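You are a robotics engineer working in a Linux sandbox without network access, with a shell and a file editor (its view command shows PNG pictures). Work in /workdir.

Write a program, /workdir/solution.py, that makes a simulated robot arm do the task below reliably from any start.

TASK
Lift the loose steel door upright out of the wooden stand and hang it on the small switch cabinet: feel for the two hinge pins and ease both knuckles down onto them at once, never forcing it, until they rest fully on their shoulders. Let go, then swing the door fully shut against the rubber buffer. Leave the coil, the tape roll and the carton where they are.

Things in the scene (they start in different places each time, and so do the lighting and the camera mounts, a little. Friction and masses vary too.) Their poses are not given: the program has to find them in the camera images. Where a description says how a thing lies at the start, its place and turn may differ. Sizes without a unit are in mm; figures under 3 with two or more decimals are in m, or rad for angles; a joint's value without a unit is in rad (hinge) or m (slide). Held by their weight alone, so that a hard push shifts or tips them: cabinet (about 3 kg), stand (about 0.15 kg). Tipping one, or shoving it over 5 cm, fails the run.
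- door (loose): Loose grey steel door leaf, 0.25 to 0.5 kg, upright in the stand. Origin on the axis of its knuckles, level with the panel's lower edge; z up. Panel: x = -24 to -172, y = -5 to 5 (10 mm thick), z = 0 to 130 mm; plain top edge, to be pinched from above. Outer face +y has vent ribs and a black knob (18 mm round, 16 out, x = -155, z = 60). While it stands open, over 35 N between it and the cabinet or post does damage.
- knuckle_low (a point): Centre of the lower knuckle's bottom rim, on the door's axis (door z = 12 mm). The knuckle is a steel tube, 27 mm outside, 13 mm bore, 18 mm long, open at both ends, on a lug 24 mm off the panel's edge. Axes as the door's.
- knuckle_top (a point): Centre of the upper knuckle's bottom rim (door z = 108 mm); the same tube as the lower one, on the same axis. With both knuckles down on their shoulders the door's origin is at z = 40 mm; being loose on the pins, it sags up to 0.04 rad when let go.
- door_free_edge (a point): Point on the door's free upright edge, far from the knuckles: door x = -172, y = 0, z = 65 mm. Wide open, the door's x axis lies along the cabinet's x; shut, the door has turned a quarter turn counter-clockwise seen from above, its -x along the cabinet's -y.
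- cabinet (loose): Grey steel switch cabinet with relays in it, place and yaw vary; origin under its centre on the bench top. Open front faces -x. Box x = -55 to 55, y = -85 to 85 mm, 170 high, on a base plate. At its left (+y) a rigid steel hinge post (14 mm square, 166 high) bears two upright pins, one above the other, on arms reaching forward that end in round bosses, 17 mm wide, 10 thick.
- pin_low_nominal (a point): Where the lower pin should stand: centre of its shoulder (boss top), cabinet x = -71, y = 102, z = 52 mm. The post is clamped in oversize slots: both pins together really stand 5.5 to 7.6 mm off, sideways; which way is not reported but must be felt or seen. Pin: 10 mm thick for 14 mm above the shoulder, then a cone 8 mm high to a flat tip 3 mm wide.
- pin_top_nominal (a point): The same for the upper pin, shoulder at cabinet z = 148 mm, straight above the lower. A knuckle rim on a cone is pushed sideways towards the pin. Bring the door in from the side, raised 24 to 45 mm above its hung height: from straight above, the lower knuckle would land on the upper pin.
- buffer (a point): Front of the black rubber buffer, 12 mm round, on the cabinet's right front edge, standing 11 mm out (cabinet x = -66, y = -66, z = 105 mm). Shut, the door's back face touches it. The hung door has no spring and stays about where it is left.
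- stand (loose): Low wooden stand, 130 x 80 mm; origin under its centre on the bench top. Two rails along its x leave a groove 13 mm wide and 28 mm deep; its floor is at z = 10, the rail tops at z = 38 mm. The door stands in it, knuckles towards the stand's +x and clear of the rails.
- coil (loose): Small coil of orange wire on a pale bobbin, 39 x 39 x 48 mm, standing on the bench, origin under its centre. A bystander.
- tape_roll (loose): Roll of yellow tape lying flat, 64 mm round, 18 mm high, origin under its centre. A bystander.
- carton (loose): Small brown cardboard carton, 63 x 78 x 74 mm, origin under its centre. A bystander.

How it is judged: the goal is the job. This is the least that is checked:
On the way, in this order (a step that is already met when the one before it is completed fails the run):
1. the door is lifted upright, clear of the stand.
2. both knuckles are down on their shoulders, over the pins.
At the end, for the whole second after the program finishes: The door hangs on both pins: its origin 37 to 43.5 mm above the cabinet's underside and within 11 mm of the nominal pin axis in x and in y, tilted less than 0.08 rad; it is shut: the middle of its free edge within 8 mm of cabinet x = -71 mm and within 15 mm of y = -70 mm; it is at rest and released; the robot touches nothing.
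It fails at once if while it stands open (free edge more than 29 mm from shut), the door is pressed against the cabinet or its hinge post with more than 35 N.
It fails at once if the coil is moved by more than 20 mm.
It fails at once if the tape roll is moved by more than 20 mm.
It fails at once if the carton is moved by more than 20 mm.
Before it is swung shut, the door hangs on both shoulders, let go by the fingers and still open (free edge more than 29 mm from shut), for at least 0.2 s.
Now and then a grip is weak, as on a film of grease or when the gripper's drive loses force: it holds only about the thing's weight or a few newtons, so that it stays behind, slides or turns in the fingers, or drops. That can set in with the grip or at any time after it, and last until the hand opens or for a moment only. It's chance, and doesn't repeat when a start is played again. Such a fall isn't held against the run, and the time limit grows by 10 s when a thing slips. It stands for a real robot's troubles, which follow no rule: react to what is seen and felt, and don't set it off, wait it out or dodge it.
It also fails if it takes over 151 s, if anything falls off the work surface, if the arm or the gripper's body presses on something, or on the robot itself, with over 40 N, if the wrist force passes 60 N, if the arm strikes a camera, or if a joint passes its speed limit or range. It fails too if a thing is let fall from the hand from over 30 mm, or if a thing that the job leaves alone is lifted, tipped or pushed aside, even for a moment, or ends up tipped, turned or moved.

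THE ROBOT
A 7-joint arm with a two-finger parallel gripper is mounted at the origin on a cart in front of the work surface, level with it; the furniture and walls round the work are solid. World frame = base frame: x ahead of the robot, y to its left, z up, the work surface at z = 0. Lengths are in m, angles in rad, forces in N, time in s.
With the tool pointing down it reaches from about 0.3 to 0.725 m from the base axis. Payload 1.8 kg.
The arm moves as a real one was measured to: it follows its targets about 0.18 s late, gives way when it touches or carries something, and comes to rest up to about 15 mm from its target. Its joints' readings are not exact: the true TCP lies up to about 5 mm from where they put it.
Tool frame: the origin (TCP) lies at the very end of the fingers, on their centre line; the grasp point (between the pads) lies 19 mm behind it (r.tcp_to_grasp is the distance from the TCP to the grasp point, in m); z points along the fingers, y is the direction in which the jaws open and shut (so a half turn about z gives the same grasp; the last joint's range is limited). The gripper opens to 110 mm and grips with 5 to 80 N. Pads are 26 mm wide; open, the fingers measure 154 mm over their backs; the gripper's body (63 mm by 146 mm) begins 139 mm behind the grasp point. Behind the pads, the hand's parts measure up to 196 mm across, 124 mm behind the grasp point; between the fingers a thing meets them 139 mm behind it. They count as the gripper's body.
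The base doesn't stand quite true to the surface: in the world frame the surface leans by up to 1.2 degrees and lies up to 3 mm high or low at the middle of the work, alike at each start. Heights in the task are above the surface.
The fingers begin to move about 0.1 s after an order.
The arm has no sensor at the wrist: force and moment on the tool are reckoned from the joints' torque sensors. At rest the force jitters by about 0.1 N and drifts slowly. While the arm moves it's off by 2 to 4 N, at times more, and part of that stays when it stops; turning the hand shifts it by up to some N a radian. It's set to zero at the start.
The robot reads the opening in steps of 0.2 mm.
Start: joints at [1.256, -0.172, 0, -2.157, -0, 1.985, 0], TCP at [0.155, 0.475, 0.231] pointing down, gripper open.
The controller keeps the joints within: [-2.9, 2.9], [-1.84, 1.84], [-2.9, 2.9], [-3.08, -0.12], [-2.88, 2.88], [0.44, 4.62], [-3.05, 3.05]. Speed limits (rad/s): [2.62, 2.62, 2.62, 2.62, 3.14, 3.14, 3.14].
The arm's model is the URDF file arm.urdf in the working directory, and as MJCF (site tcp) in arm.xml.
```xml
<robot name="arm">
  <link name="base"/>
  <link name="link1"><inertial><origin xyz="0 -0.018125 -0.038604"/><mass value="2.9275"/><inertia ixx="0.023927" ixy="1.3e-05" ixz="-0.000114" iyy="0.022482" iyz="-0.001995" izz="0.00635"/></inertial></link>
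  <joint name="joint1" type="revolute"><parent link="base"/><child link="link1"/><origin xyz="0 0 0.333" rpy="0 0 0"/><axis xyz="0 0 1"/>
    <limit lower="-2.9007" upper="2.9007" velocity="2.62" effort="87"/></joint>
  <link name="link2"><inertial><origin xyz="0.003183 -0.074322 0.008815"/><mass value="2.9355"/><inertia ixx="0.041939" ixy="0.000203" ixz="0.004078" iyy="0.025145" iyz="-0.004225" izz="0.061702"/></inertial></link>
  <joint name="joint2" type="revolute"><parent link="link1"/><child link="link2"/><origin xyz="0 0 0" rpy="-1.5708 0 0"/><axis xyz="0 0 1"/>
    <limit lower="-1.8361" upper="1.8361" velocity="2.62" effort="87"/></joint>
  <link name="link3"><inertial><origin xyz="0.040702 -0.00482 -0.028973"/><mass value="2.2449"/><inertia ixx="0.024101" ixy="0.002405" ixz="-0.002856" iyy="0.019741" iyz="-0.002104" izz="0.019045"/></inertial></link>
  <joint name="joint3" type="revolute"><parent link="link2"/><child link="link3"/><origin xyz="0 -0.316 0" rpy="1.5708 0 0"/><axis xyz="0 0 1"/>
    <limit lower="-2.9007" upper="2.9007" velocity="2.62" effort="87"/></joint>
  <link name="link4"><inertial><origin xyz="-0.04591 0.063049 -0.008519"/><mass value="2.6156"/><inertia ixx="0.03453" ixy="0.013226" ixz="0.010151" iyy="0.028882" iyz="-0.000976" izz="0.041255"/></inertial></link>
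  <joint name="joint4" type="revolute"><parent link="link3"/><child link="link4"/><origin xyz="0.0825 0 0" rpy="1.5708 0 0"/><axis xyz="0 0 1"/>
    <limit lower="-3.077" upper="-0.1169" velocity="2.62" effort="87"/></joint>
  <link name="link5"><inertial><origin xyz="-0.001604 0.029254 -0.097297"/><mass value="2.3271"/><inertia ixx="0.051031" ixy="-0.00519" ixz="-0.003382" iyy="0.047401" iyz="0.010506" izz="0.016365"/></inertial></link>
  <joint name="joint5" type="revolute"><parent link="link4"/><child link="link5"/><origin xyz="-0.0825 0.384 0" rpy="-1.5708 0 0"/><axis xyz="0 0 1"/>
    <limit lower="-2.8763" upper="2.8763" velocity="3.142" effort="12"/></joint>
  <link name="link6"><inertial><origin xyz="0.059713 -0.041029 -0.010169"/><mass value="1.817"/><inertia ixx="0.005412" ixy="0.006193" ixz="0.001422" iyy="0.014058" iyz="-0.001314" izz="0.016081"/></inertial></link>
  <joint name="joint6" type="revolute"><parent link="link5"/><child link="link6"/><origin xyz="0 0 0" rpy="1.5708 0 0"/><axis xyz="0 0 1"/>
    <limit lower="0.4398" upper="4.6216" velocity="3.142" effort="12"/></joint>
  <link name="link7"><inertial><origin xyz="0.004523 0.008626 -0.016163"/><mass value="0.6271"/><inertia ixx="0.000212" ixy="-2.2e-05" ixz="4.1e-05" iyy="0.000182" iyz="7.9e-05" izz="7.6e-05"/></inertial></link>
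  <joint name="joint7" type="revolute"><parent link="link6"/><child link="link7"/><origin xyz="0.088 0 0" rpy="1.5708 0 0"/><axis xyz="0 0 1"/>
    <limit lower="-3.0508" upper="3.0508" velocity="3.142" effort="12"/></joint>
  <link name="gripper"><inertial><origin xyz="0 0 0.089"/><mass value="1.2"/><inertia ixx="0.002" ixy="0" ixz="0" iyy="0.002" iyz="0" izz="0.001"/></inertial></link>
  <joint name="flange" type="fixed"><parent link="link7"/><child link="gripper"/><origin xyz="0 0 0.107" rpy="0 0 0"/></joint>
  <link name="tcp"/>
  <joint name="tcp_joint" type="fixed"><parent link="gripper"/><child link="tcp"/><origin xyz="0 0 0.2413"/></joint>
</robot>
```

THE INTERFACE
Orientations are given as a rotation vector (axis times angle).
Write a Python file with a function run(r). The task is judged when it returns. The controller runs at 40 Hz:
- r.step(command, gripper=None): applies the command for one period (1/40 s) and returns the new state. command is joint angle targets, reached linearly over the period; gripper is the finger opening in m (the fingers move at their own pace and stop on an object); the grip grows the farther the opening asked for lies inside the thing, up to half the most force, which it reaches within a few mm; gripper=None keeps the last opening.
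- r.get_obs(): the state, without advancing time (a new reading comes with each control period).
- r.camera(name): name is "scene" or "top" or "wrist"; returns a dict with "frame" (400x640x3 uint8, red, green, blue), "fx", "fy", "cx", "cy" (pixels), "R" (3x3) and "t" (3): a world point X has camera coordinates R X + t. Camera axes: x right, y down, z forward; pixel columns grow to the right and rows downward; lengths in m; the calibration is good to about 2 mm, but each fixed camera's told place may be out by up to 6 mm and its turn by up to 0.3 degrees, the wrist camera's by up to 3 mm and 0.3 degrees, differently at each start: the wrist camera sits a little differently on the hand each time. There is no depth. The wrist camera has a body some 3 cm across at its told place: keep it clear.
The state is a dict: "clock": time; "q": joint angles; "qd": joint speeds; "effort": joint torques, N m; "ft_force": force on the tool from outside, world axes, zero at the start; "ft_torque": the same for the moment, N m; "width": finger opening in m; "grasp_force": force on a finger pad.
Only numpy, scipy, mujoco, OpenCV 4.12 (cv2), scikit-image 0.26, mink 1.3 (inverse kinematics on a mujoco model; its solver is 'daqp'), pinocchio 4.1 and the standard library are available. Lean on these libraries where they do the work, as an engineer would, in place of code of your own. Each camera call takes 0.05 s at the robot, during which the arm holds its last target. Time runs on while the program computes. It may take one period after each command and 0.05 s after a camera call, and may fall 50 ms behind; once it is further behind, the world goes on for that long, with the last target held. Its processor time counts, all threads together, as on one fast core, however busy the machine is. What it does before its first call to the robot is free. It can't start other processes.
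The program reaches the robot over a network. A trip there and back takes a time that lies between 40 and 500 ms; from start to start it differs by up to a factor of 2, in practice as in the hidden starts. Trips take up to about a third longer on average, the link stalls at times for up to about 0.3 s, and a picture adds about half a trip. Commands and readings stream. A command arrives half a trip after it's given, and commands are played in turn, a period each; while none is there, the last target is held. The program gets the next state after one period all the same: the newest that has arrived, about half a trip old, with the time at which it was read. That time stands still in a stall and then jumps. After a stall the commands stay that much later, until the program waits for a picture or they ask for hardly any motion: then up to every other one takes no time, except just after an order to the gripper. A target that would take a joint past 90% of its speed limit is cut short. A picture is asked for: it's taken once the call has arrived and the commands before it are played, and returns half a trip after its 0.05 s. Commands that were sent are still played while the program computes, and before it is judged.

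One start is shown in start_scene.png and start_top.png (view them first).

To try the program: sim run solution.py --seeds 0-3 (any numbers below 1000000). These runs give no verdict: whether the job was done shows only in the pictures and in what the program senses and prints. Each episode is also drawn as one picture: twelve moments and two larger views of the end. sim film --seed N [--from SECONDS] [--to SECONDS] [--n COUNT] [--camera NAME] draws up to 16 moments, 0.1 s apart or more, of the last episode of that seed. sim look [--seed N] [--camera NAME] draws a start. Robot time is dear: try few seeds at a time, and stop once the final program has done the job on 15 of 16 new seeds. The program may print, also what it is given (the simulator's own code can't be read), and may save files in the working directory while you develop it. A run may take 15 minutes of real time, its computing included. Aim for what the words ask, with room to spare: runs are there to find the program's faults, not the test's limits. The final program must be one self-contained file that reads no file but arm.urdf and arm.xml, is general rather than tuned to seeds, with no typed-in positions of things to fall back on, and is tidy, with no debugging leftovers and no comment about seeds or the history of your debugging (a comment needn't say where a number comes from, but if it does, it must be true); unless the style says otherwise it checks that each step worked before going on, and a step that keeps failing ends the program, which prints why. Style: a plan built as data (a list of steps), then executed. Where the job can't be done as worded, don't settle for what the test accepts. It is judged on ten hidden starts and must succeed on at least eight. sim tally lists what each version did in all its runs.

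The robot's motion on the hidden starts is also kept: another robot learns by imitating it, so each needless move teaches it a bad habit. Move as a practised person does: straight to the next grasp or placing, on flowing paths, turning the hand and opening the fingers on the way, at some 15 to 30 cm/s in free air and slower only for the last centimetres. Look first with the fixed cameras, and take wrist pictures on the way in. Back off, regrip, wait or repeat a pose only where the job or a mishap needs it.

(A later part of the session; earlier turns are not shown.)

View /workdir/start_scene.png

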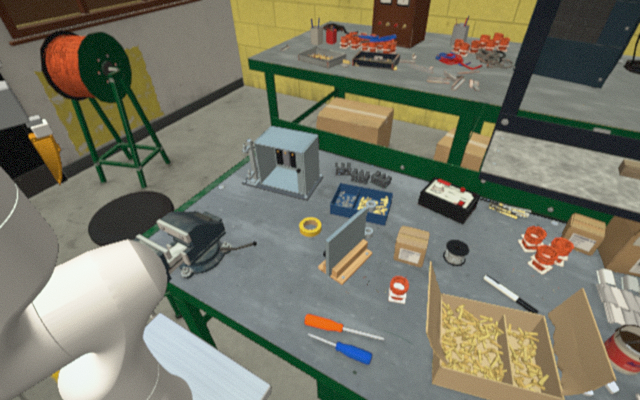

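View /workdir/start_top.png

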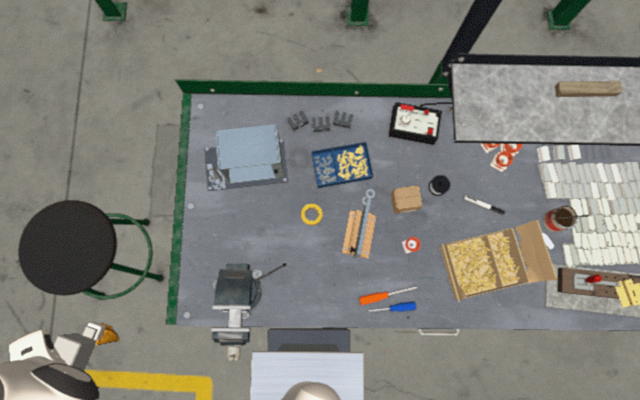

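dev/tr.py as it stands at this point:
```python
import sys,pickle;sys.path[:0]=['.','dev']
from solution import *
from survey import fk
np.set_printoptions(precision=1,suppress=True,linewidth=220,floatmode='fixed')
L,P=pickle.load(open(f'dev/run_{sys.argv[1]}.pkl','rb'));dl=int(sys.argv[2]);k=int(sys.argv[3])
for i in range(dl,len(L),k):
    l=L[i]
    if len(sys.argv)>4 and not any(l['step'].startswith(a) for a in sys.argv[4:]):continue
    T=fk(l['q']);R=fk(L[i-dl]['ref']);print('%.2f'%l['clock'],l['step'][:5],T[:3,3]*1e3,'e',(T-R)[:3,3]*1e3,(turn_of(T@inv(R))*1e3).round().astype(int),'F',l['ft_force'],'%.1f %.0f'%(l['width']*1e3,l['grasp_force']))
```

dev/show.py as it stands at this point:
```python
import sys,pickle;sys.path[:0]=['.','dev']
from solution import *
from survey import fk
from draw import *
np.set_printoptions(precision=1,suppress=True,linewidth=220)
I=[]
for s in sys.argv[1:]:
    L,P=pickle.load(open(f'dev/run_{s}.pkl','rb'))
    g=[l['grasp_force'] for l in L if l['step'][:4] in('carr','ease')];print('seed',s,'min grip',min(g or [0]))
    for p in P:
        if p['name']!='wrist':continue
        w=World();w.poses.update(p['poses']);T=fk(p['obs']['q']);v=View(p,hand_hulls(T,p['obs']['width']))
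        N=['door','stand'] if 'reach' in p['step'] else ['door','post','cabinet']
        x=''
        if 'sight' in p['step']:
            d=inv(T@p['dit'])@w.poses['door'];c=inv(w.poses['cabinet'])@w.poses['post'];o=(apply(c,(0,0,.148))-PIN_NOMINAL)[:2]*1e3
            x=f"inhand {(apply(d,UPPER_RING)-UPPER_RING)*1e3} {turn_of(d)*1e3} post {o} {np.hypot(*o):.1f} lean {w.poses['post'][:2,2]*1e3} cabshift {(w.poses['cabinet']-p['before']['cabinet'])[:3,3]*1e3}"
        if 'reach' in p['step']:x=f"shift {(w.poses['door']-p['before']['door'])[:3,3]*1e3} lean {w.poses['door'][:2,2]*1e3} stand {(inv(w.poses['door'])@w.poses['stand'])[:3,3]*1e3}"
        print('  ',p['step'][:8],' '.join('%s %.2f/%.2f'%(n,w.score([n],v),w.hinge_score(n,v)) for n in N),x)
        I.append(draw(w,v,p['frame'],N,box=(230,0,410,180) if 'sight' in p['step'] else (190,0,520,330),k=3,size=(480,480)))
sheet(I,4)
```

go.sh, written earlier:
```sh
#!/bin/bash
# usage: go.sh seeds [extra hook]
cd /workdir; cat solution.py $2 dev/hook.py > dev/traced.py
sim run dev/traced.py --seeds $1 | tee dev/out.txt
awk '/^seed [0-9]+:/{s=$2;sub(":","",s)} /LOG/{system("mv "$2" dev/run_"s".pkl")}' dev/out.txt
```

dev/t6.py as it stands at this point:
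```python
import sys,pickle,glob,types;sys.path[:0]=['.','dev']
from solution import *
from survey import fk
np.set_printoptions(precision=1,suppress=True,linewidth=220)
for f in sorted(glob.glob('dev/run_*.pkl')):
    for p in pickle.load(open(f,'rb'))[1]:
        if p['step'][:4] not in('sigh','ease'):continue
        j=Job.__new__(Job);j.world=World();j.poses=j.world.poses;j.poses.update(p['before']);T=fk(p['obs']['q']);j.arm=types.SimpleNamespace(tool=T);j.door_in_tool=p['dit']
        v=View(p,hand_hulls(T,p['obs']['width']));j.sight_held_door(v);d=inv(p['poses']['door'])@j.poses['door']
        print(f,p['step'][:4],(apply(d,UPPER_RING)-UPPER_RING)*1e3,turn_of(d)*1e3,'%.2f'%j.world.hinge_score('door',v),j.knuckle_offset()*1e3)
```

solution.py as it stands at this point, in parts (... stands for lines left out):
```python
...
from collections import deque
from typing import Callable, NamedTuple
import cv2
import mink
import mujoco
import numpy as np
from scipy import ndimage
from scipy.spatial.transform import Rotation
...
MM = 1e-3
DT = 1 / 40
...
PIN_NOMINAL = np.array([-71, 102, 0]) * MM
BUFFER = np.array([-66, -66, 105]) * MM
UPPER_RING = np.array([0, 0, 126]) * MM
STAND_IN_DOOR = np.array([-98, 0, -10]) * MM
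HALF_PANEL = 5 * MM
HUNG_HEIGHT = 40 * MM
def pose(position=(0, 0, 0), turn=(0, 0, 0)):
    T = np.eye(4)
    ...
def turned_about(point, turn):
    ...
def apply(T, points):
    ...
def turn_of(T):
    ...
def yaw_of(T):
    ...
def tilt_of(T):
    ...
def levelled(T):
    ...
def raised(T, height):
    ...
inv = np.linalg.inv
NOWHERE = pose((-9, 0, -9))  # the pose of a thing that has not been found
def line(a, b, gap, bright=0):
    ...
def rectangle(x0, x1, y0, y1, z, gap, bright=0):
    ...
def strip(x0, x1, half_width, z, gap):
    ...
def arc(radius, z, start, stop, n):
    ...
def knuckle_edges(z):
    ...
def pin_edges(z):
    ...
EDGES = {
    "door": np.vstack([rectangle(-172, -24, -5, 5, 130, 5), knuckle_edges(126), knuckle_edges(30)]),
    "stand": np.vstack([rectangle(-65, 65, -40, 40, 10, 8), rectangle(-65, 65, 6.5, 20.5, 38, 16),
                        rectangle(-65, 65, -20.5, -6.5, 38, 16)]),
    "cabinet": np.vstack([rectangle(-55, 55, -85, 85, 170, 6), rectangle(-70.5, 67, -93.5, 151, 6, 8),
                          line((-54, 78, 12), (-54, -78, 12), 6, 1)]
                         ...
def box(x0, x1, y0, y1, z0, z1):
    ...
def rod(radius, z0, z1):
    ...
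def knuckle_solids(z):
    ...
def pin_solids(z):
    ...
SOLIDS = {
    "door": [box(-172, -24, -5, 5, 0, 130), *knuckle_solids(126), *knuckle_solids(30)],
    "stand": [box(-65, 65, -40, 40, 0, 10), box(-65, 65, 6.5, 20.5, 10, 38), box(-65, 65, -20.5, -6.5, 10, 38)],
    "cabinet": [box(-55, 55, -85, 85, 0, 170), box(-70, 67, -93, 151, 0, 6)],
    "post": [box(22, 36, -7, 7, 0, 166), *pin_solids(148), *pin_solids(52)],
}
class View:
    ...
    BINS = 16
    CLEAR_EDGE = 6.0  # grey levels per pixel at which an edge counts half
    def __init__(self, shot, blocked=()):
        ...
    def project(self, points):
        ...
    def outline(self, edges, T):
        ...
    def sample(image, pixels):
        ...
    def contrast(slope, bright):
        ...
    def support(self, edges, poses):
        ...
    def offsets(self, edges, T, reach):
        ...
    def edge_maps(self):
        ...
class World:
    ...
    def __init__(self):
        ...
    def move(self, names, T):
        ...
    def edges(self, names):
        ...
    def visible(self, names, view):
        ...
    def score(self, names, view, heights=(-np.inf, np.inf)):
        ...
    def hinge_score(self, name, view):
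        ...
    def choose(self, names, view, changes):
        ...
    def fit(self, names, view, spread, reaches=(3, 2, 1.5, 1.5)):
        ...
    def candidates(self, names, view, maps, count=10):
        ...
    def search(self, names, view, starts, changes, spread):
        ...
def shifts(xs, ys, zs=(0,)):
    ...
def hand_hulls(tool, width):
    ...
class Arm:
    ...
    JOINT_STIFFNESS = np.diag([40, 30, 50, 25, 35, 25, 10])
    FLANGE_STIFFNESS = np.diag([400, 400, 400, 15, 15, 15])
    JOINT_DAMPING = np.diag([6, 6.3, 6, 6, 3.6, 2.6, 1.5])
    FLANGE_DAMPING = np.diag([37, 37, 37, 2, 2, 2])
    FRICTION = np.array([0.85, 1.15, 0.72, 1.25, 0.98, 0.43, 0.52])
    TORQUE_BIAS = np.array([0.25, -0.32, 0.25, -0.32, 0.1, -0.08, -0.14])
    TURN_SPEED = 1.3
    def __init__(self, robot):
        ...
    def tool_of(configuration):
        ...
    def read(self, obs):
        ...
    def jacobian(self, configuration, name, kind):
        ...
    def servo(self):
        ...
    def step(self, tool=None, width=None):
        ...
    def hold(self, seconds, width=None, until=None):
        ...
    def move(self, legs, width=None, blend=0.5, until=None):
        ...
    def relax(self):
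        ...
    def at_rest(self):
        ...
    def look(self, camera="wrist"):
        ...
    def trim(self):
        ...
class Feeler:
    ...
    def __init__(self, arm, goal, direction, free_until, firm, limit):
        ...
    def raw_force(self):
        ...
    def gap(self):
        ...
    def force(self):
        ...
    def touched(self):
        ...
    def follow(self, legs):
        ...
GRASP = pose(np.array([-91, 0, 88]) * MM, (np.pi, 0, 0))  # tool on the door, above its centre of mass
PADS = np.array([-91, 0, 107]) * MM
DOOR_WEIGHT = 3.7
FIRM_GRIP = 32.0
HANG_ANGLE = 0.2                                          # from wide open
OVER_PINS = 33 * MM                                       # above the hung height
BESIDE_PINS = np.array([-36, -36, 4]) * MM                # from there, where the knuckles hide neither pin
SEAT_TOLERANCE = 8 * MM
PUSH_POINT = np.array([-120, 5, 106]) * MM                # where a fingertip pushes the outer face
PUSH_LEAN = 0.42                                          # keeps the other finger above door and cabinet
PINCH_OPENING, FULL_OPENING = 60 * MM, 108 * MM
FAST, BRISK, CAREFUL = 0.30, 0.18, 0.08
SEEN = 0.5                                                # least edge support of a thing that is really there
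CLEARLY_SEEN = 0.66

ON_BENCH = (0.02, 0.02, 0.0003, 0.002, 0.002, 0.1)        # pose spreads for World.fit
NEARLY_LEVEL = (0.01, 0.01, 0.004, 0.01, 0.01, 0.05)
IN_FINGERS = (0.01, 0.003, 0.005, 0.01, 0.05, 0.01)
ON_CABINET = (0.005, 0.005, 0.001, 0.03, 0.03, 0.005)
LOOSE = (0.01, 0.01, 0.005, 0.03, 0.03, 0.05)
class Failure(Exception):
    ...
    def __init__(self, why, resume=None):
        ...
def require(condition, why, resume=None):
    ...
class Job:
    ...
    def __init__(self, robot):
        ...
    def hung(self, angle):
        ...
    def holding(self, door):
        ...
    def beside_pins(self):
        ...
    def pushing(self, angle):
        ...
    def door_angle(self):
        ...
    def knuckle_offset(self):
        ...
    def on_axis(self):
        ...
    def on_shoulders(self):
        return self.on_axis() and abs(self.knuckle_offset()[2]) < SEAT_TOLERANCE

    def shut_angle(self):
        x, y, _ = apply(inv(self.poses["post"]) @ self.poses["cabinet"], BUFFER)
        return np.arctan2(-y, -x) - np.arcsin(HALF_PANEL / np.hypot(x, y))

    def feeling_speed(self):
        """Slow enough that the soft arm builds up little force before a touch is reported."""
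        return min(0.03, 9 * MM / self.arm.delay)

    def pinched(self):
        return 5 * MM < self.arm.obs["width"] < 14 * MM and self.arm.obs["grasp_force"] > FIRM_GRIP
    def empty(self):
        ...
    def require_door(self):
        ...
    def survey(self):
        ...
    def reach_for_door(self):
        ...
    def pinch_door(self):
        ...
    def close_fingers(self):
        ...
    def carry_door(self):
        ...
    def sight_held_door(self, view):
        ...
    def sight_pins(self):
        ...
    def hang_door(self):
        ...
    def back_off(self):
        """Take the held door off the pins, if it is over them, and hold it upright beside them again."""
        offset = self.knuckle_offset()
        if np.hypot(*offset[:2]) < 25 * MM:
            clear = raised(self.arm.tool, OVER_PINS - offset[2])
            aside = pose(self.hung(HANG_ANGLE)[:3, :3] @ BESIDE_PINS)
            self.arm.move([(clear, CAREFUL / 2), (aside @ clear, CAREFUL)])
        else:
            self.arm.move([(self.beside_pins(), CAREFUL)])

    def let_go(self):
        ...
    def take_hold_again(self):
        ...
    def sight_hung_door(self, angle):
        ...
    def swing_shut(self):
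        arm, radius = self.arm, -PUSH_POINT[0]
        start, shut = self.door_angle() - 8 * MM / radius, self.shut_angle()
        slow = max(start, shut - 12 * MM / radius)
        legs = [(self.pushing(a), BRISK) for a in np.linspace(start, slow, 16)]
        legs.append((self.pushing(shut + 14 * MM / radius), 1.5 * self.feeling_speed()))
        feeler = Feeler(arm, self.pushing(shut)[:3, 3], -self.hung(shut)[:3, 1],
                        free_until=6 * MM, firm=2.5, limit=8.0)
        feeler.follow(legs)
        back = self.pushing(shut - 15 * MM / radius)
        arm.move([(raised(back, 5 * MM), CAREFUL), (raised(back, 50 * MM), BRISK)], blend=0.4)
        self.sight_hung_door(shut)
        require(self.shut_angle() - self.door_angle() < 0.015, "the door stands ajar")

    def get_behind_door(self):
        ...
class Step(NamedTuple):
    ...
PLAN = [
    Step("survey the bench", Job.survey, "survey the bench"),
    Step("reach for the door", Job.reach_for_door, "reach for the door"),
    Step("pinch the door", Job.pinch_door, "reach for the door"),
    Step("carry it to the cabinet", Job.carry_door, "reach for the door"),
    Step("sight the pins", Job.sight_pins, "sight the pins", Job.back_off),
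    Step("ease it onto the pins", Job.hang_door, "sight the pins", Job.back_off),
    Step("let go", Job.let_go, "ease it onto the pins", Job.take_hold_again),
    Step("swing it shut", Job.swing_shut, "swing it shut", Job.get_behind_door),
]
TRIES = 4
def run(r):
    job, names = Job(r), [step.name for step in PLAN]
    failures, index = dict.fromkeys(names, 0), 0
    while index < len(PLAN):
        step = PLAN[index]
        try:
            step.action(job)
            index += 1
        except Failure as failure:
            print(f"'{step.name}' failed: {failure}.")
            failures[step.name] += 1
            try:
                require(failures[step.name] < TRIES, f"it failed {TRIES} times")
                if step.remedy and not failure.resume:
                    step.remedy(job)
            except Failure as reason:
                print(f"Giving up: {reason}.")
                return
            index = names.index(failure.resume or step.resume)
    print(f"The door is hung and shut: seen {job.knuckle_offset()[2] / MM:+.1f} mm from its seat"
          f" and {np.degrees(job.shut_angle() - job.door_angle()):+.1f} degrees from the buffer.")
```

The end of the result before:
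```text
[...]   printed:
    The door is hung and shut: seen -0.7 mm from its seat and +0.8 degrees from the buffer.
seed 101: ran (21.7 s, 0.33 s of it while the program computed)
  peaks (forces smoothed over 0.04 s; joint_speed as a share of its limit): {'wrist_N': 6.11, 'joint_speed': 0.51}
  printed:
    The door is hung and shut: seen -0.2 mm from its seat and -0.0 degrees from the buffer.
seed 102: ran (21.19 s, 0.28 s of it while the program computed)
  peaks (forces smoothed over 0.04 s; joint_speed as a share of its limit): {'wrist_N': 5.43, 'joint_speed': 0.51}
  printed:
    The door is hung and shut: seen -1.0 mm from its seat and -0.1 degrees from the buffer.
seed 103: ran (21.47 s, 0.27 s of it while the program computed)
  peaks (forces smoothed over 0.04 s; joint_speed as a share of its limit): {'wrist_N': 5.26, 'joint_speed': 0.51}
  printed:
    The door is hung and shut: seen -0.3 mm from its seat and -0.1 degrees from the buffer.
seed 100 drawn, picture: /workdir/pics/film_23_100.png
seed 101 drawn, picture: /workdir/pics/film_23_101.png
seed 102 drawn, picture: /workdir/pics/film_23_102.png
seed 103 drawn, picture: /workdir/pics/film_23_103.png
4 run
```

```bash
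cd /workdir; dev/go.sh 100 | grep 'hung\|delay' | tail -2; python3 dev/tr.py 100 19 2 swing | tail -32; python3 dev/show.py 100
```

View /workdir/pics/film_23_100.png

```text
    [19.12] swing it shut            err [-1.8 -1.1  2.4] [ 2.  1. -4.] delay 0.47
    The door is hung and shut: seen -0.7 mm from its seat and +0.8 degrees from the buffer.
16.88 swing [691.4 140.3 169.4] e [-1.6 -1.4  0.7] [0 2 2] F [-0.4  0.7  1.1] 108.0 0
16.93 swing [692.9 140.7 169.4] e [-1.5 -1.2  0.7] [0 2 1] F [-0.8  1.5  1.4] 108.0 0
16.98 swing [694.3 141.2 169.4] e [-1.6 -1.0  0.7] [0 2 0] F [-0.7  0.9  2.0] 108.0 0
17.02 swing [695.6 141.5 169.4] e [-1.7 -1.0  0.7] [ 0  2 -1] F [-0.7  0.3  1.7] 108.0 0
17.07 swing [697.0 141.7 169.3] e [-1.8 -1.0  0.6] [ 0  3 -2] F [-1.3  0.8  1.8] 108.0 0
17.12 swing [698.5 141.9 169.4] e [-1.7 -1.0  0.7] [ 0  2 -2] F [-0.9  0.9  1.3] 108.0 0
17.18 swing [699.9 142.0 169.4] e [-1.7 -1.1  0.7] [ 0  3 -2] F [-1.7  1.0  1.2] 108.0 0
17.23 swing [701.4 142.2 169.3] e [-1.7 -1.2  0.6] [ 0  3 -3] F [-1.0  0.5  1.0] 108.0 0
17.27 swing [702.4 142.5 169.1] e [-2.0 -1.2  0.4] [ 1  4 -3] F [-3.2  2.0  2.0] 108.0 2
17.32 swing [702.5 143.0 168.6] e [-3.4 -0.9 -0.1] [ 1  7 -4] F [-2.7  1.9  2.7] 108.0 1
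17.38 swing [702.6 143.6 168.4] e [-4.7 -0.5 -0.2] [ 0  9 -4] F [-3.1  1.6  2.3] 108.0 2
17.43 swing [702.8 144.1 168.4] e [-5.9 -0.3 -0.3] [ 0 12 -4] F [-3.2  1.5  2.5] 108.0 2
17.48 swing [702.9 144.6 168.2] e [-7.2 -0.0 -0.4] [ 0 14 -5] F [-3.6  1.3  2.5] 108.0 2
17.52 swing [703.0 145.2 168.1] e [-8.4  0.3 -0.6] [ 0 16 -5] F [-4.5  1.8  3.3] 108.0 2
17.57 swing [703.1 145.6 168.0] e [-9.5  0.6 -0.7] [ 0 18 -5] F [-4.9  1.7  3.0] 108.0 2
17.62 swing [703.1 146.0 167.9] e [-10.5   0.8  -0.8] [ 0 20 -5] F [-4.6  1.4  2.7] 108.0 2
17.68 swing [703.1 146.3 167.8] e [-11.2   0.9  -0.8] [ 0 21 -5] F [-4.3  0.8  2.8] 108.0 2
17.73 swing [703.1 146.4 167.8] e [-11.6   1.0  -0.9] [ 0 22 -5] F [-4.3  0.7  2.5] 108.0 2
17.77 swing [703.1 146.5 167.8] e [-11.9   1.0  -0.9] [ 0 22 -5] F [-4.2  0.8  2.7] 108.0 2
17.82 swing [703.1 146.5 167.8] e [-11.9   1.0  -0.9] [ 0 22 -6] F [-4.1  0.7  2.8] 108.0 2
17.88 swing [703.1 146.5 167.7] e [-11.9   1.0  -0.9] [ 0 22 -6] F [-4.2  0.7  2.8] 108.0 2
17.93 swing [703.1 146.5 167.8] e [-11.9   1.0  -0.9] [ 0 22 -6] F [-4.3  0.8  2.8] 108.0 2
17.98 swing [703.1 146.5 167.8] e [-11.8   1.0  -0.9] [ 0 22 -5] F [-4.3  0.7  2.9] 108.0 2
18.02 swing [703.1 146.6 167.8] e [-11.2   1.2  -1.0] [ 1 22 -2] F [-4.3 -0.1  2.9] 108.0 2
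18.07 swing [702.8 146.0 167.9] e [-10.2   0.9  -1.1] [ 2 21 -1] F [-2.6  0.5  2.3] 108.0 2
18.12 swing [702.2 145.2 168.3] e [-8.6  0.4 -1.0] [ 2 18 -1] F [0.2 0.4 1.0] 108.0 0
18.18 swing [701.3 144.3 169.1] e [-6.5 -0.0 -0.7] [ 2 14 -1] F [1.3 1.1 0.3] 108.0 0
18.23 swing [699.6 143.2 170.0] e [-4.6 -0.5 -0.4] [ 2  9 -2] F [1.5 1.3 0.7] 108.0 0
18.27 swing [697.1 142.3 170.9] e [-3.3 -0.8 -0.2] [ 2  6 -3] F [0.6 0.7 1.0] 108.0 0
18.32 swing [694.0 141.5 171.7] e [-2.5 -1.0 -0.1] [ 2  4 -4] F [0.5 0.7 0.1] 108.0 0
18.38 swing [690.7 141.0 172.7] e [-2.1 -0.9 -0.2] [ 2  3 -5] F [-0.4  1.0  1.1] 108.0 0
18.43 swing [687.7 140.6 174.5] e [-2.0 -0.8 -0.5] [ 2  3 -6] F [-0.3  0.2  0.9] 108.0 0
seed 100 min grip 39.976247935792344
   reach fo door 0.75/0.74 stand 0.58/0.00 shift [-5.   0.1 -4.4] lean [9.5 8.6] stand [-98.   -0.   -9.3]
   sight th door 0.75/0.75 post 0.76/0.69 cabinet 0.75/0.71 inhand [ 0.8 -1.  -0.2] [ 6.2 -0.7 -6.6] post [2.9 7.1] 7.6 lean [ 2.2 10. ] cabshift [ 0.4  1.6 -0.5]
   let go door 0.72/0.72 post 0.80/0.00 cabinet 0.73/0.72 
   swing it door 0.72/0.71 post 0.82/0.75 cabinet 0.72/0.72
```

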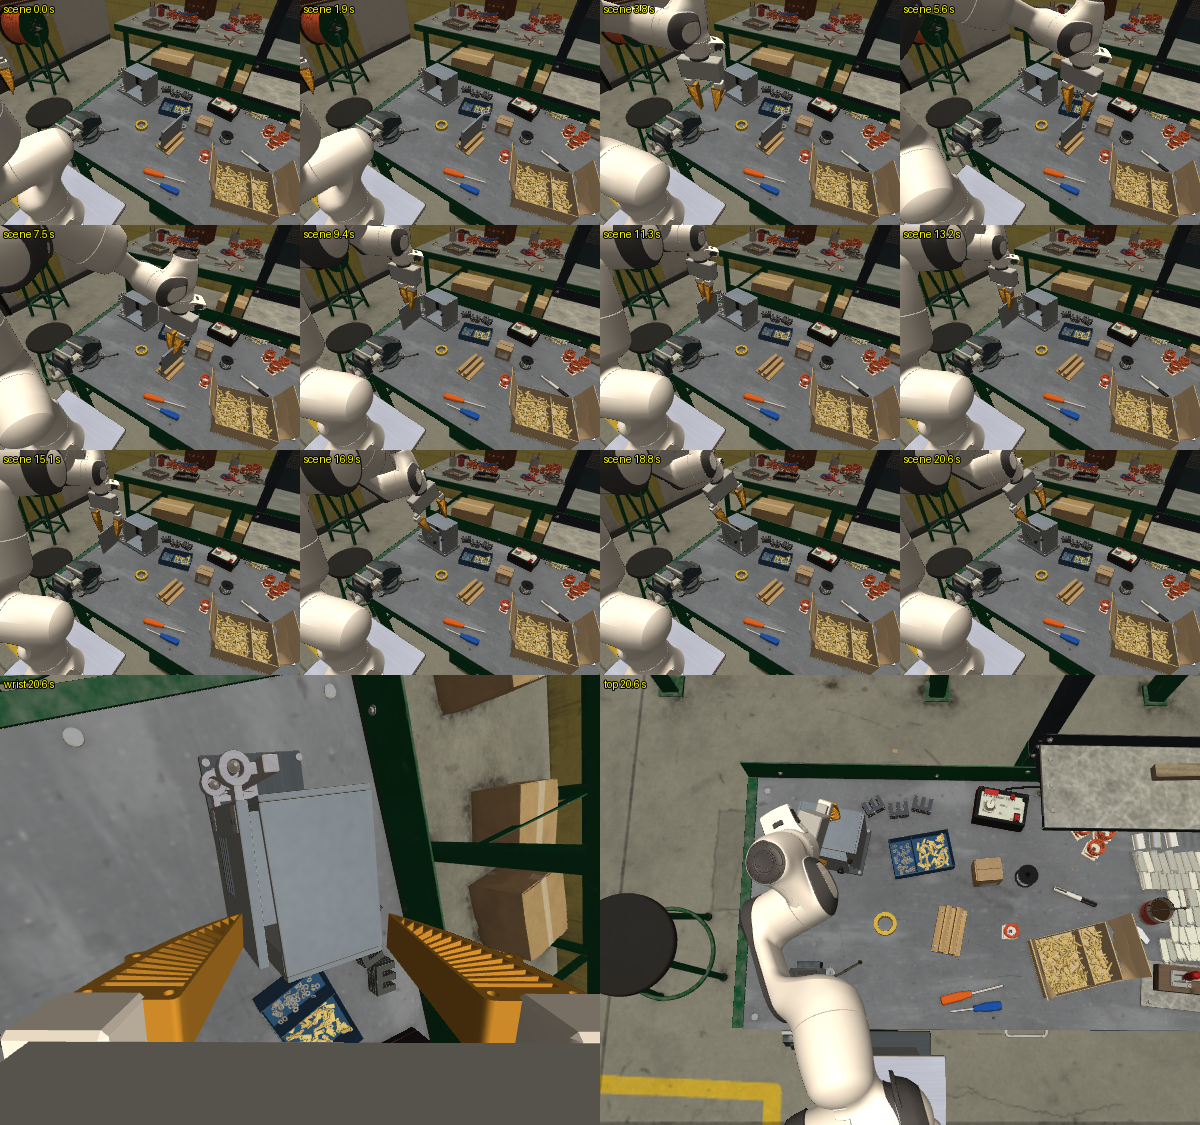

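```bash
cd /workdir; python3 - <<'E'
import sys,pickle,glob
s=open('solution.py').read()
def rep(a,b):
    global s
    assert s.count(a)==1,a
    s=s.replace(a,b)
rep('''        back = self.pushing(shut - 15 * MM / radius)
        arm.move([(raised(back, 5 * MM), CAREFUL), (raised(back, 50 * MM), BRISK)], blend=0.4)
''','''        # The pressure is taken off slowly so that the door does not spring back from the buffer.
        eased, back = (self.pushing(shut - (feeler.gap() + way) / radius) for way in (1 * MM, 15 * MM))
        arm.move([(eased, CAREFUL / 4), (raised(back, 5 * MM), CAREFUL), (raised(back, 50 * MM), BRISK)], blend=0.4)
''')
rep("require(self.shut_angle() - self.door_angle() < 0.015,","require(self.buffer_gap() < 2 * MM,")
rep('''    def feeling_speed''','''    def buffer_gap(self):
        return -apply(inv(self.poses["door"]) @ self.poses["cabinet"], BUFFER)[1] - HALF_PANEL

    def feeling_speed''')
rep("{np.degrees(job.shut_angle() - job.door_angle()):+.1f} degrees","{job.buffer_gap() / MM:+.1f} mm")
rep("shut + 14 * MM / radius","shut + 12 * MM / radius")
rep("and hold it upright beside them again","and hold it beside them again")
open('solution.py','w').write(s)
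from solution import *
for f in sorted(glob.glob('dev/run_*.pkl')):
    j=Job.__new__(Job);j.poses=pickle.load(open(f,'rb'))[1][-1]['poses'];print(f,round(j.buffer_gap()*1e3,2),(apply(inv(j.poses['cabinet'])@j.poses['door'],[(0,0,0),(-.172,0,.065)])*1e3).round(1).tolist())
E
sim run solution.py --seeds 100
```

```text
dev/run_0.pkl 1.96 [[-69.9, 111.7, 39.6], [-72.9, -62.3, 98.9]]
dev/run_1.pkl -0.21 [[-71.8, 110.9, 38.8], [-70.8, -63.0, 98.5]]
dev/run_10.pkl 0.21 [[-71.0, 110.8, 39.5], [-71.2, -63.2, 98.9]]
dev/run_100.pkl 2.88 [[-68.9, 111.2, 39.6], [-73.8, -62.7, 99.0]]
dev/run_11.pkl 0.44 [[-74.0, 112.0, 39.9], [-71.5, -62.3, 98.5]]
dev/run_12.pkl 0.98 [[-71.7, 110.5, 39.5], [-72.0, -63.5, 98.8]]
dev/run_2.pkl 1.09 [[-71.3, 111.7, 39.9], [-72.1, -62.5, 98.8]]
dev/run_3.pkl -0.04 [[-74.0, 110.7, 39.8], [-71.0, -63.2, 99.4]]
dev/run_4.pkl 0.08 [[-70.7, 110.9, 39.6], [-71.1, -63.2, 98.7]]
dev/run_5.pkl -0.07 [[-74.0, 110.7, 39.7], [-71.0, -63.3, 99.0]]
dev/run_6.pkl 0.32 [[-68.8, 111.2, 40.2], [-71.3, -62.9, 99.5]]
dev/run_7.pkl 1.07 [[-72.8, 111.5, 40.1], [-72.1, -62.5, 99.4]]
dev/run_8.pkl 0.18 [[-69.6, 110.9, 40.3], [-71.2, -63.1, 99.7]]
dev/run_9.pkl 0.25 [[-70.2, 111.7, 39.8], [-71.3, -62.4, 98.9]]
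seed 100: ran (25.27 s, 0.3 s of it while the program computed)
  peaks (forces smoothed over 0.04 s; joint_speed as a share of its limit): {'wrist_N': 5.93, 'joint_speed': 0.51}
  printed:
    'swing it shut' failed: the door stands ajar.
    The door is hung and shut: seen -0.4 mm from its seat and +1.1 mm from the buffer.
seed 100 drawn, picture: /workdir/pics/film_25_100.png
1 run
```

```bash
cd /workdir; cat > dev/f5.py <<'E'

PUSH_POINT[0]=-.152
_f=Feeler.follow;_J={}
def _fo(s,legs):
    x=_f(s,legs)
    if _J:
        j=_J['j'];j.sight_hung_door(j.shut_angle());print('pressed',j.buffer_gap(),j.knuckle_offset(),j.door_angle(),s.force(),s.gap())
    return x
Feeler.follow=_fo
def _sw(j):
    _J['j']=j
    try:Job.swing_shut(j)
    except Failure:pass
    for i in range(4):
        print('free',j.buffer_gap(),j.knuckle_offset(),j.door_angle());j.sight_hung_door(j.shut_angle())
PLAN[7]=PLAN[7]._replace(action=_sw)
E
dev/go.sh 100 dev/f5.py | grep 'pressed\|free\|peaks\|fail'
```

```text
  peaks (forces smoothed over 0.04 s; joint_speed as a share of its limit): {'wrist_N': 5.92, 'joint_speed': 0.51}
    pressed 2.502382647428126e-05 [ 0.0005 -0.0018 -0.001 ] 1.555182281734657 3.2812378898732164 -0.0016394200446901335
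    free 0.0016330057308669753 [ 0.0001 -0.0019 -0.0008] 1.5468656293835723
    free 0.0017306239002415113 [ 0.0001 -0.0018 -0.0008] 1.546083598523986
    free 0.0016879158143813982 [ 0.0001 -0.0018 -0.0008] 1.5462553136627641
    free 0.0016827549535422858 [ 0.0002 -0.0018 -0.0009] 1.5462185549688385
```

```bash
cd /workdir; python3 - <<'E'
s=open('solution.py').read()
def rep(a,b):
    global s
    assert s.count(a)==1,a
    s=s.replace(a,b)
rep("[-120, 5, 106]) * MM                # where a fingertip pushes the outer face","[-152, 5, 106]) * MM                # where a fingertip pushes the outer face, near the buffer")
rep("        # The pressure is taken off slowly so that the door does not spring back from the buffer.\n","")
rep("self.buffer_gap() < 2 * MM","self.buffer_gap() < 2.5 * MM")
open('solution.py','w').write(s)
E
md5sum solution.py; sim run solution.py --seeds 200-203 | grep -v printed; sim run solution.py --seeds 204-207| grep -v printed
```

```text
9eb4d4b189d66ae30a03a129fccbedcc  solution.py
seed 200: ran (23.07 s, 0.28 s of it while the program computed)
  peaks (forces smoothed over 0.04 s; joint_speed as a share of its limit): {'wrist_N': 5.48, 'joint_speed': 0.51}
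    The door is hung and shut: seen -1.1 mm from its seat and +0.1 mm from the buffer.
seed 201: ran (21.23 s, 0.32 s of it while the program computed)
  peaks (forces smoothed over 0.04 s; joint_speed as a share of its limit): {'wrist_N': 5.52, 'joint_speed': 0.51}
    The door is hung and shut: seen -0.6 mm from its seat and +0.7 mm from the buffer.
seed 202: ran (20.71 s, 0.31 s of it while the program computed)
  peaks (forces smoothed over 0.04 s; joint_speed as a share of its limit): {'wrist_N': 5.34, 'joint_speed': 0.51}
    The door is hung and shut: seen -0.8 mm from its seat and +0.3 mm from the buffer.
seed 203: ran (22.86 s, 0.31 s of it while the program computed)
  peaks (forces smoothed over 0.04 s; joint_speed as a share of its limit): {'wrist_N': 5.02, 'joint_speed': 0.52}
    The door is hung and shut: seen -1.6 mm from its seat and -1.7 mm from the buffer.
seed 200 drawn, picture: /workdir/pics/film_30_200.png
seed 201 drawn, picture: /workdir/pics/film_30_201.png
seed 202 drawn, picture: /workdir/pics/film_30_202.png
seed 203 drawn, picture: /workdir/pics/film_30_203.png
4 run
seed 204: ran (24.19 s, 0.3 s of it while the program computed)
  peaks (forces smoothed over 0.04 s; joint_speed as a share of its limit): {'wrist_N': 5.97, 'joint_speed': 0.51}
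    'carry it to the cabinet' failed: the door slipped out of the fingers.
    The door is hung and shut: seen -0.5 mm from its seat and +0.7 mm from the buffer.
seed 205: ran (27.57 s, 0.3 s of it while the program computed)
  peaks (forces smoothed over 0.04 s; joint_speed as a share of its limit): {'wrist_N': 6.35, 'joint_speed': 0.52}
    'carry it to the cabinet' failed: the door slipped out of the fingers.
    The door is hung and shut: seen -0.3 mm from its seat and -0.2 mm from the buffer.
seed 206: ran (22.89 s, 0.39 s of it while the program computed)
  peaks (forces smoothed over 0.04 s; joint_speed as a share of its limit): {'wrist_N': 6.12, 'joint_speed': 0.51}
    The door is hung and shut: seen -0.5 mm from its seat and -0.0 mm from the buffer.
seed 207: ran (22.77 s, 0.3 s of it while the program computed)
  peaks (forces smoothed over 0.04 s; joint_speed as a share of its limit): {'wrist_N': 6.1, 'joint_speed': 0.52}
    The door is hung and shut: seen -0.3 mm from its seat and +0.5 mm from the buffer.
seed 204 drawn, picture: /workdir/pics/film_34_204.png
seed 205 drawn, picture: /workdir/pics/film_34_205.png
seed 206 drawn, picture: /workdir/pics/film_34_206.png
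seed 207 drawn, picture: /workdir/pics/film_34_207.png
4 run
```

```bash
cd /workdir; sim run solution.py --seeds 208-211 | grep -v 'printed\|drawn'; sim run solution.py --seeds 212-215| grep -v 'printed\|drawn'; sim tally; python3 - <<'E'
import cv2,glob,numpy as np
I=[]
for s in range(200,216):
    m=cv2.imread(glob.glob(f'pics/film_*_{s}.png')[0]);a=m[715:1015,170:420];b=cv2.resize(m[490:590,1005:1080],(225,300),interpolation=cv2.INTER_CUBIC)
    t=np.hstack([a,b]);cv2.putText(t,str(s),(5,20),0,.7,(0,255,255),2);I.append(t)
cv2.imwrite('dev/Z.png',np.vstack([np.hstack(I[i:i+4]) for i in range(0,16,4)]))
E
```

View /workdir/dev/Z.png

View /workdir/pics/film_34_205.png

```text
seed 208: ran (20.68 s, 0.3 s of it while the program computed)
  peaks (forces smoothed over 0.04 s; joint_speed as a share of its limit): {'wrist_N': 6.03, 'joint_speed': 0.51}
    The door is hung and shut: seen -0.7 mm from its seat and +0.5 mm from the buffer.
seed 209: ran (25.51 s, 0.27 s of it while the program computed)
  peaks (forces smoothed over 0.04 s; joint_speed as a share of its limit): {'wrist_N': 5.74, 'joint_speed': 0.51}
    'swing it shut' failed: the door stands ajar.
    The door is hung and shut: seen -0.3 mm from its seat and +1.7 mm from the buffer.
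seed 210: ran (19.17 s, 0.31 s of it while the program computed)
  peaks (forces smoothed over 0.04 s; joint_speed as a share of its limit): {'wrist_N': 6.09, 'joint_speed': 0.51}
    The door is hung and shut: seen -0.6 mm from its seat and +0.5 mm from the buffer.
seed 211: ran (22.82 s, 0.3 s of it while the program computed)
  peaks (forces smoothed over 0.04 s; joint_speed as a share of its limit): {'wrist_N': 6.21, 'joint_speed': 0.51}
    The door is hung and shut: seen -1.2 mm from its seat and -0.2 mm from the buffer.
4 run
seed 212: ran (19.7 s, 0.29 s of it while the program computed)
  peaks (forces smoothed over 0.04 s; joint_speed as a share of its limit): {'wrist_N': 4.77, 'joint_speed': 0.51}
    The door is hung and shut: seen -0.7 mm from its seat and +0.7 mm from the buffer.
seed 213: ran (20.64 s, 0.3 s of it while the program computed)
  peaks (forces smoothed over 0.04 s; joint_speed as a share of its limit): {'wrist_N': 6.04, 'joint_speed': 0.51}
    The door is hung and shut: seen -0.8 mm from its seat and +1.0 mm from the buffer.
seed 214: ran (22.07 s, 0.28 s of it while the program computed)
  peaks (forces smoothed over 0.04 s; joint_speed as a share of its limit): {'wrist_N': 4.47, 'joint_speed': 0.51}
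    The door is hung and shut: seen -0.8 mm from its seat and +0.1 mm from the buffer.
seed 215: ran (19.62 s, 0.31 s of it while the program computed)
  peaks (forces smoothed over 0.04 s; joint_speed as a share of its limit): {'wrist_N': 4.33, 'joint_speed': 0.51}
    The door is hung and shut: seen -1.3 mm from its seat and -0.3 mm from the buffer.
4 run
versions 1-2: 5 runs
version 3, dev/ident2.py: 1 runs, on seeds 1; peak wrist force 1 N, highest fall 0 mm, largest shift of a thing to be left alone 0 mm
version 4, dev/traced.py: 1 runs, on seeds 0; peak wrist force 5 N, highest fall 0 mm, largest shift of a thing to be left alone 0 mm
version 5, dev/traced.py: 8 runs, on seeds 1-8; peak wrist force 6 N, highest fall 0 mm, largest shift of a thing to be left alone 0 mm
version 6, dev/traced.py: 1 runs, on seeds 9; peak wrist force 9 N, highest fall 0 mm, largest shift of a thing to be left alone 0 mm
version 7, dev/traced.py: 1 runs, on seeds 10; peak wrist force 5 N, highest fall 0 mm, largest shift of a thing to be left alone 0 mm
version 8, dev/traced.py: 1 runs, on seeds 11; peak wrist force 8 N, highest fall 0 mm, largest shift of a thing to be left alone 0 mm
version 9, dev/traced.py: 1 runs, on seeds 12; peak wrist force 9 N, highest fall 0 mm, largest shift of a thing to be left alone 0 mm
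version 10, solution.py: 4 runs, on seeds 100-103; peak wrist force 6 N, highest fall 0 mm, largest shift of a thing to be left alone 0 mm
version 11, dev/traced.py: 1 runs, on seeds 100; peak wrist force 6 N, highest fall 0 mm, largest shift of a thing to be left alone 0 mm
version 12, solution.py: 1 runs, on seeds 100; peak wrist force 6 N, highest fall 0 mm, largest shift of a thing to be left alone 0 mm
version 13, dev/traced.py: 1 runs, on seeds 100; peak wrist force 6 N, highest fall 0 mm, largest shift of a thing to be left alone 0 mm
version 14, solution.py as it stands: 16 runs, on seeds 200-215; peak wrist force 6 N, highest fall 0 mm, largest shift of a thing to be left alone 0 mm
```

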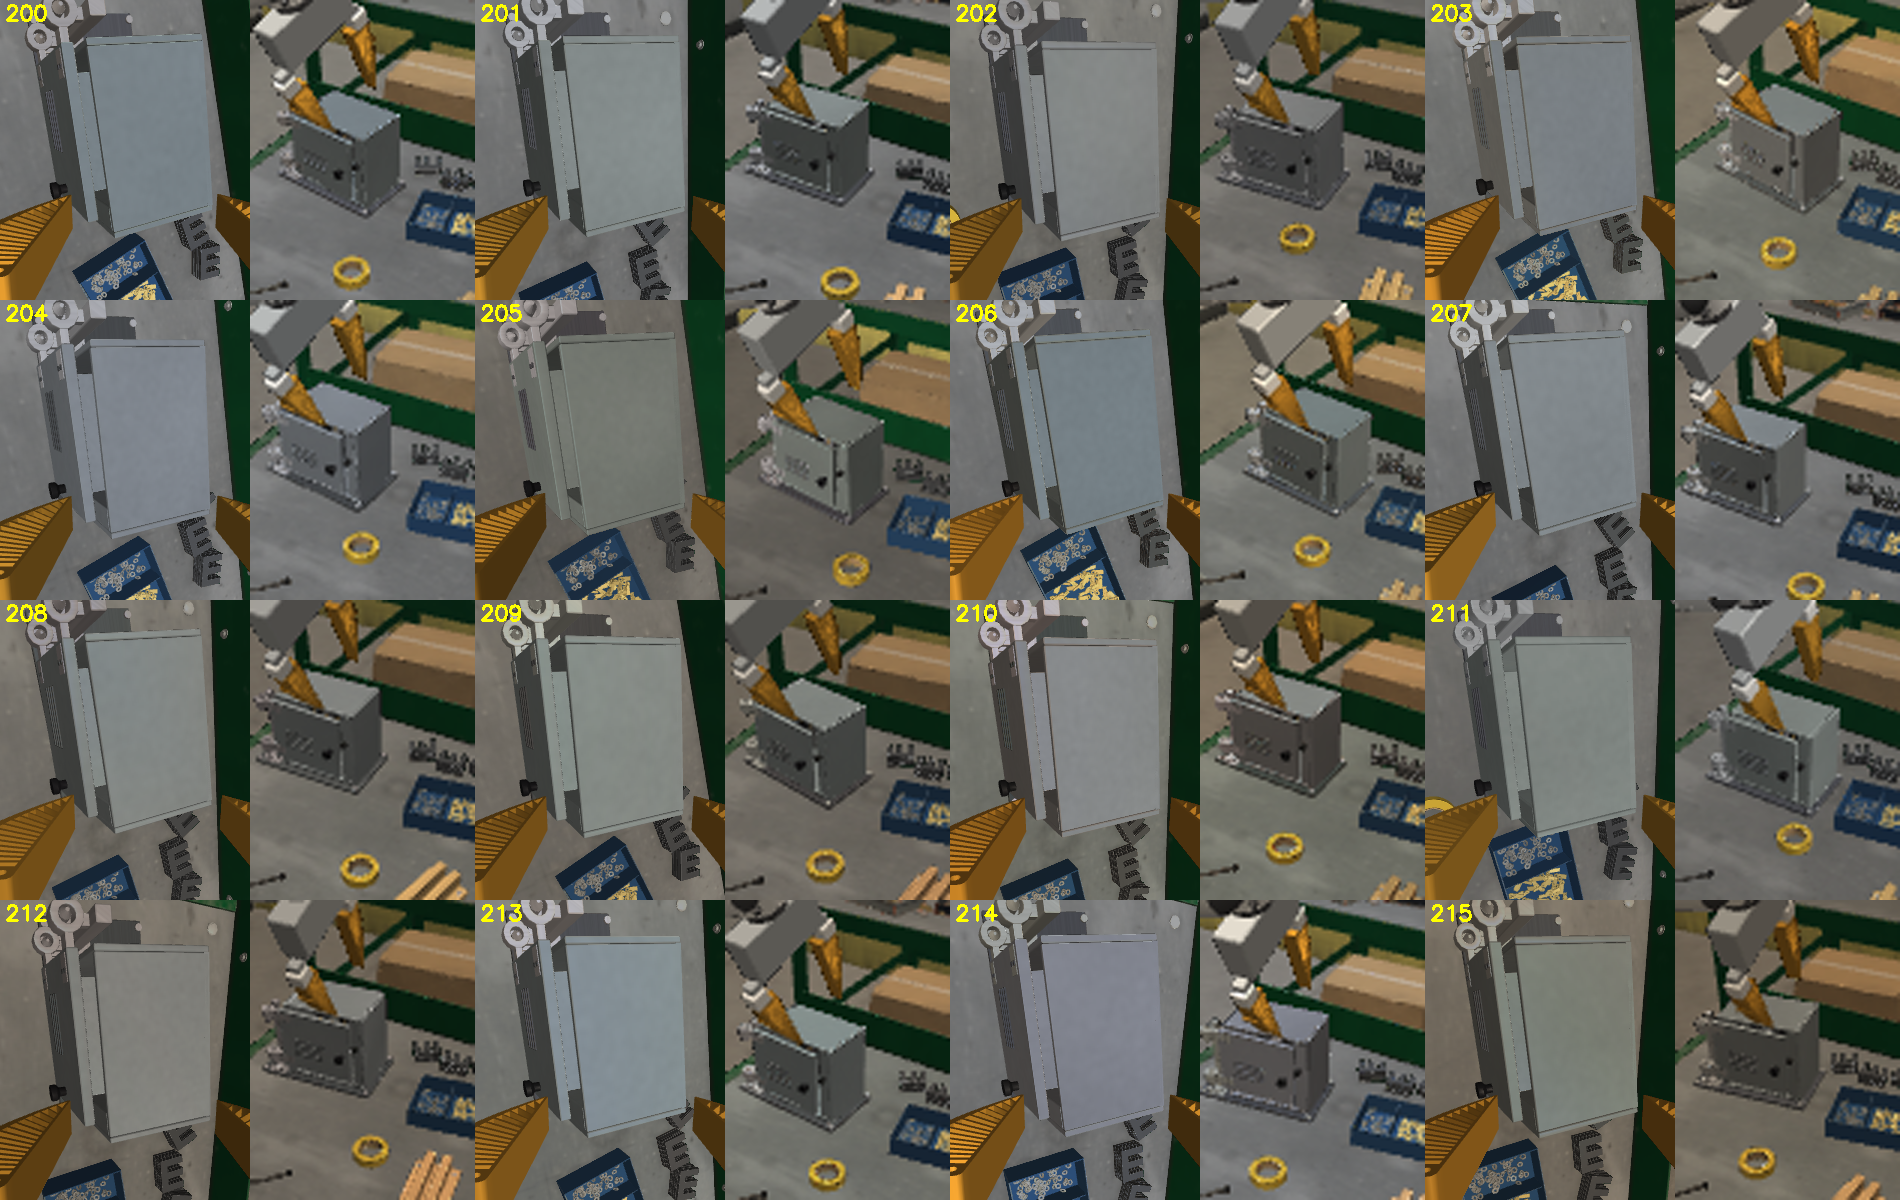

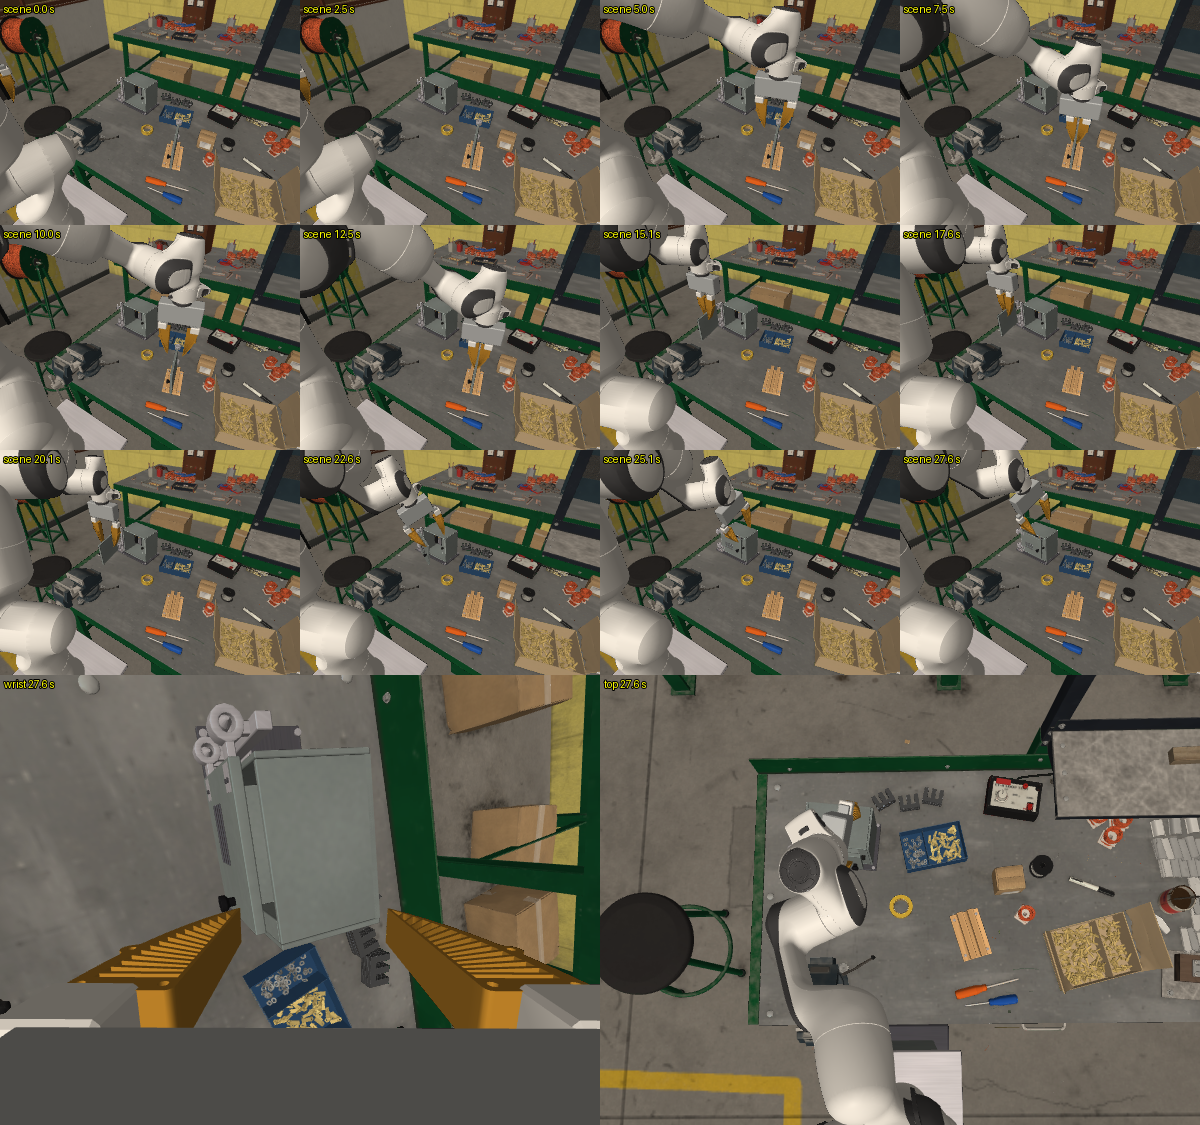

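```bash
cd /workdir; md5sum solution.py; grep -n -i 'print(\|seed\|open(\|pickle\|from_xml\|debug' solution.py; sim tally | tail -1
```

```text
9eb4d4b189d66ae30a03a129fccbedcc  solution.py
360:        self.model = mujoco.MjModel.from_xml_path("arm.xml")
775:            print(f"'{step.name}' failed: {failure}.")
782:                print(f"Giving up: {reason}.")
785:    print(f"The door is hung and shut: seen {job.knuckle_offset()[2] / MM:+.1f} mm from its seat"
version 14, solution.py as it stands: 16 runs, on seeds 200-215; peak wrist force 6 N, highest fall 0 mm, largest shift of a thing to be left alone 0 mm
```

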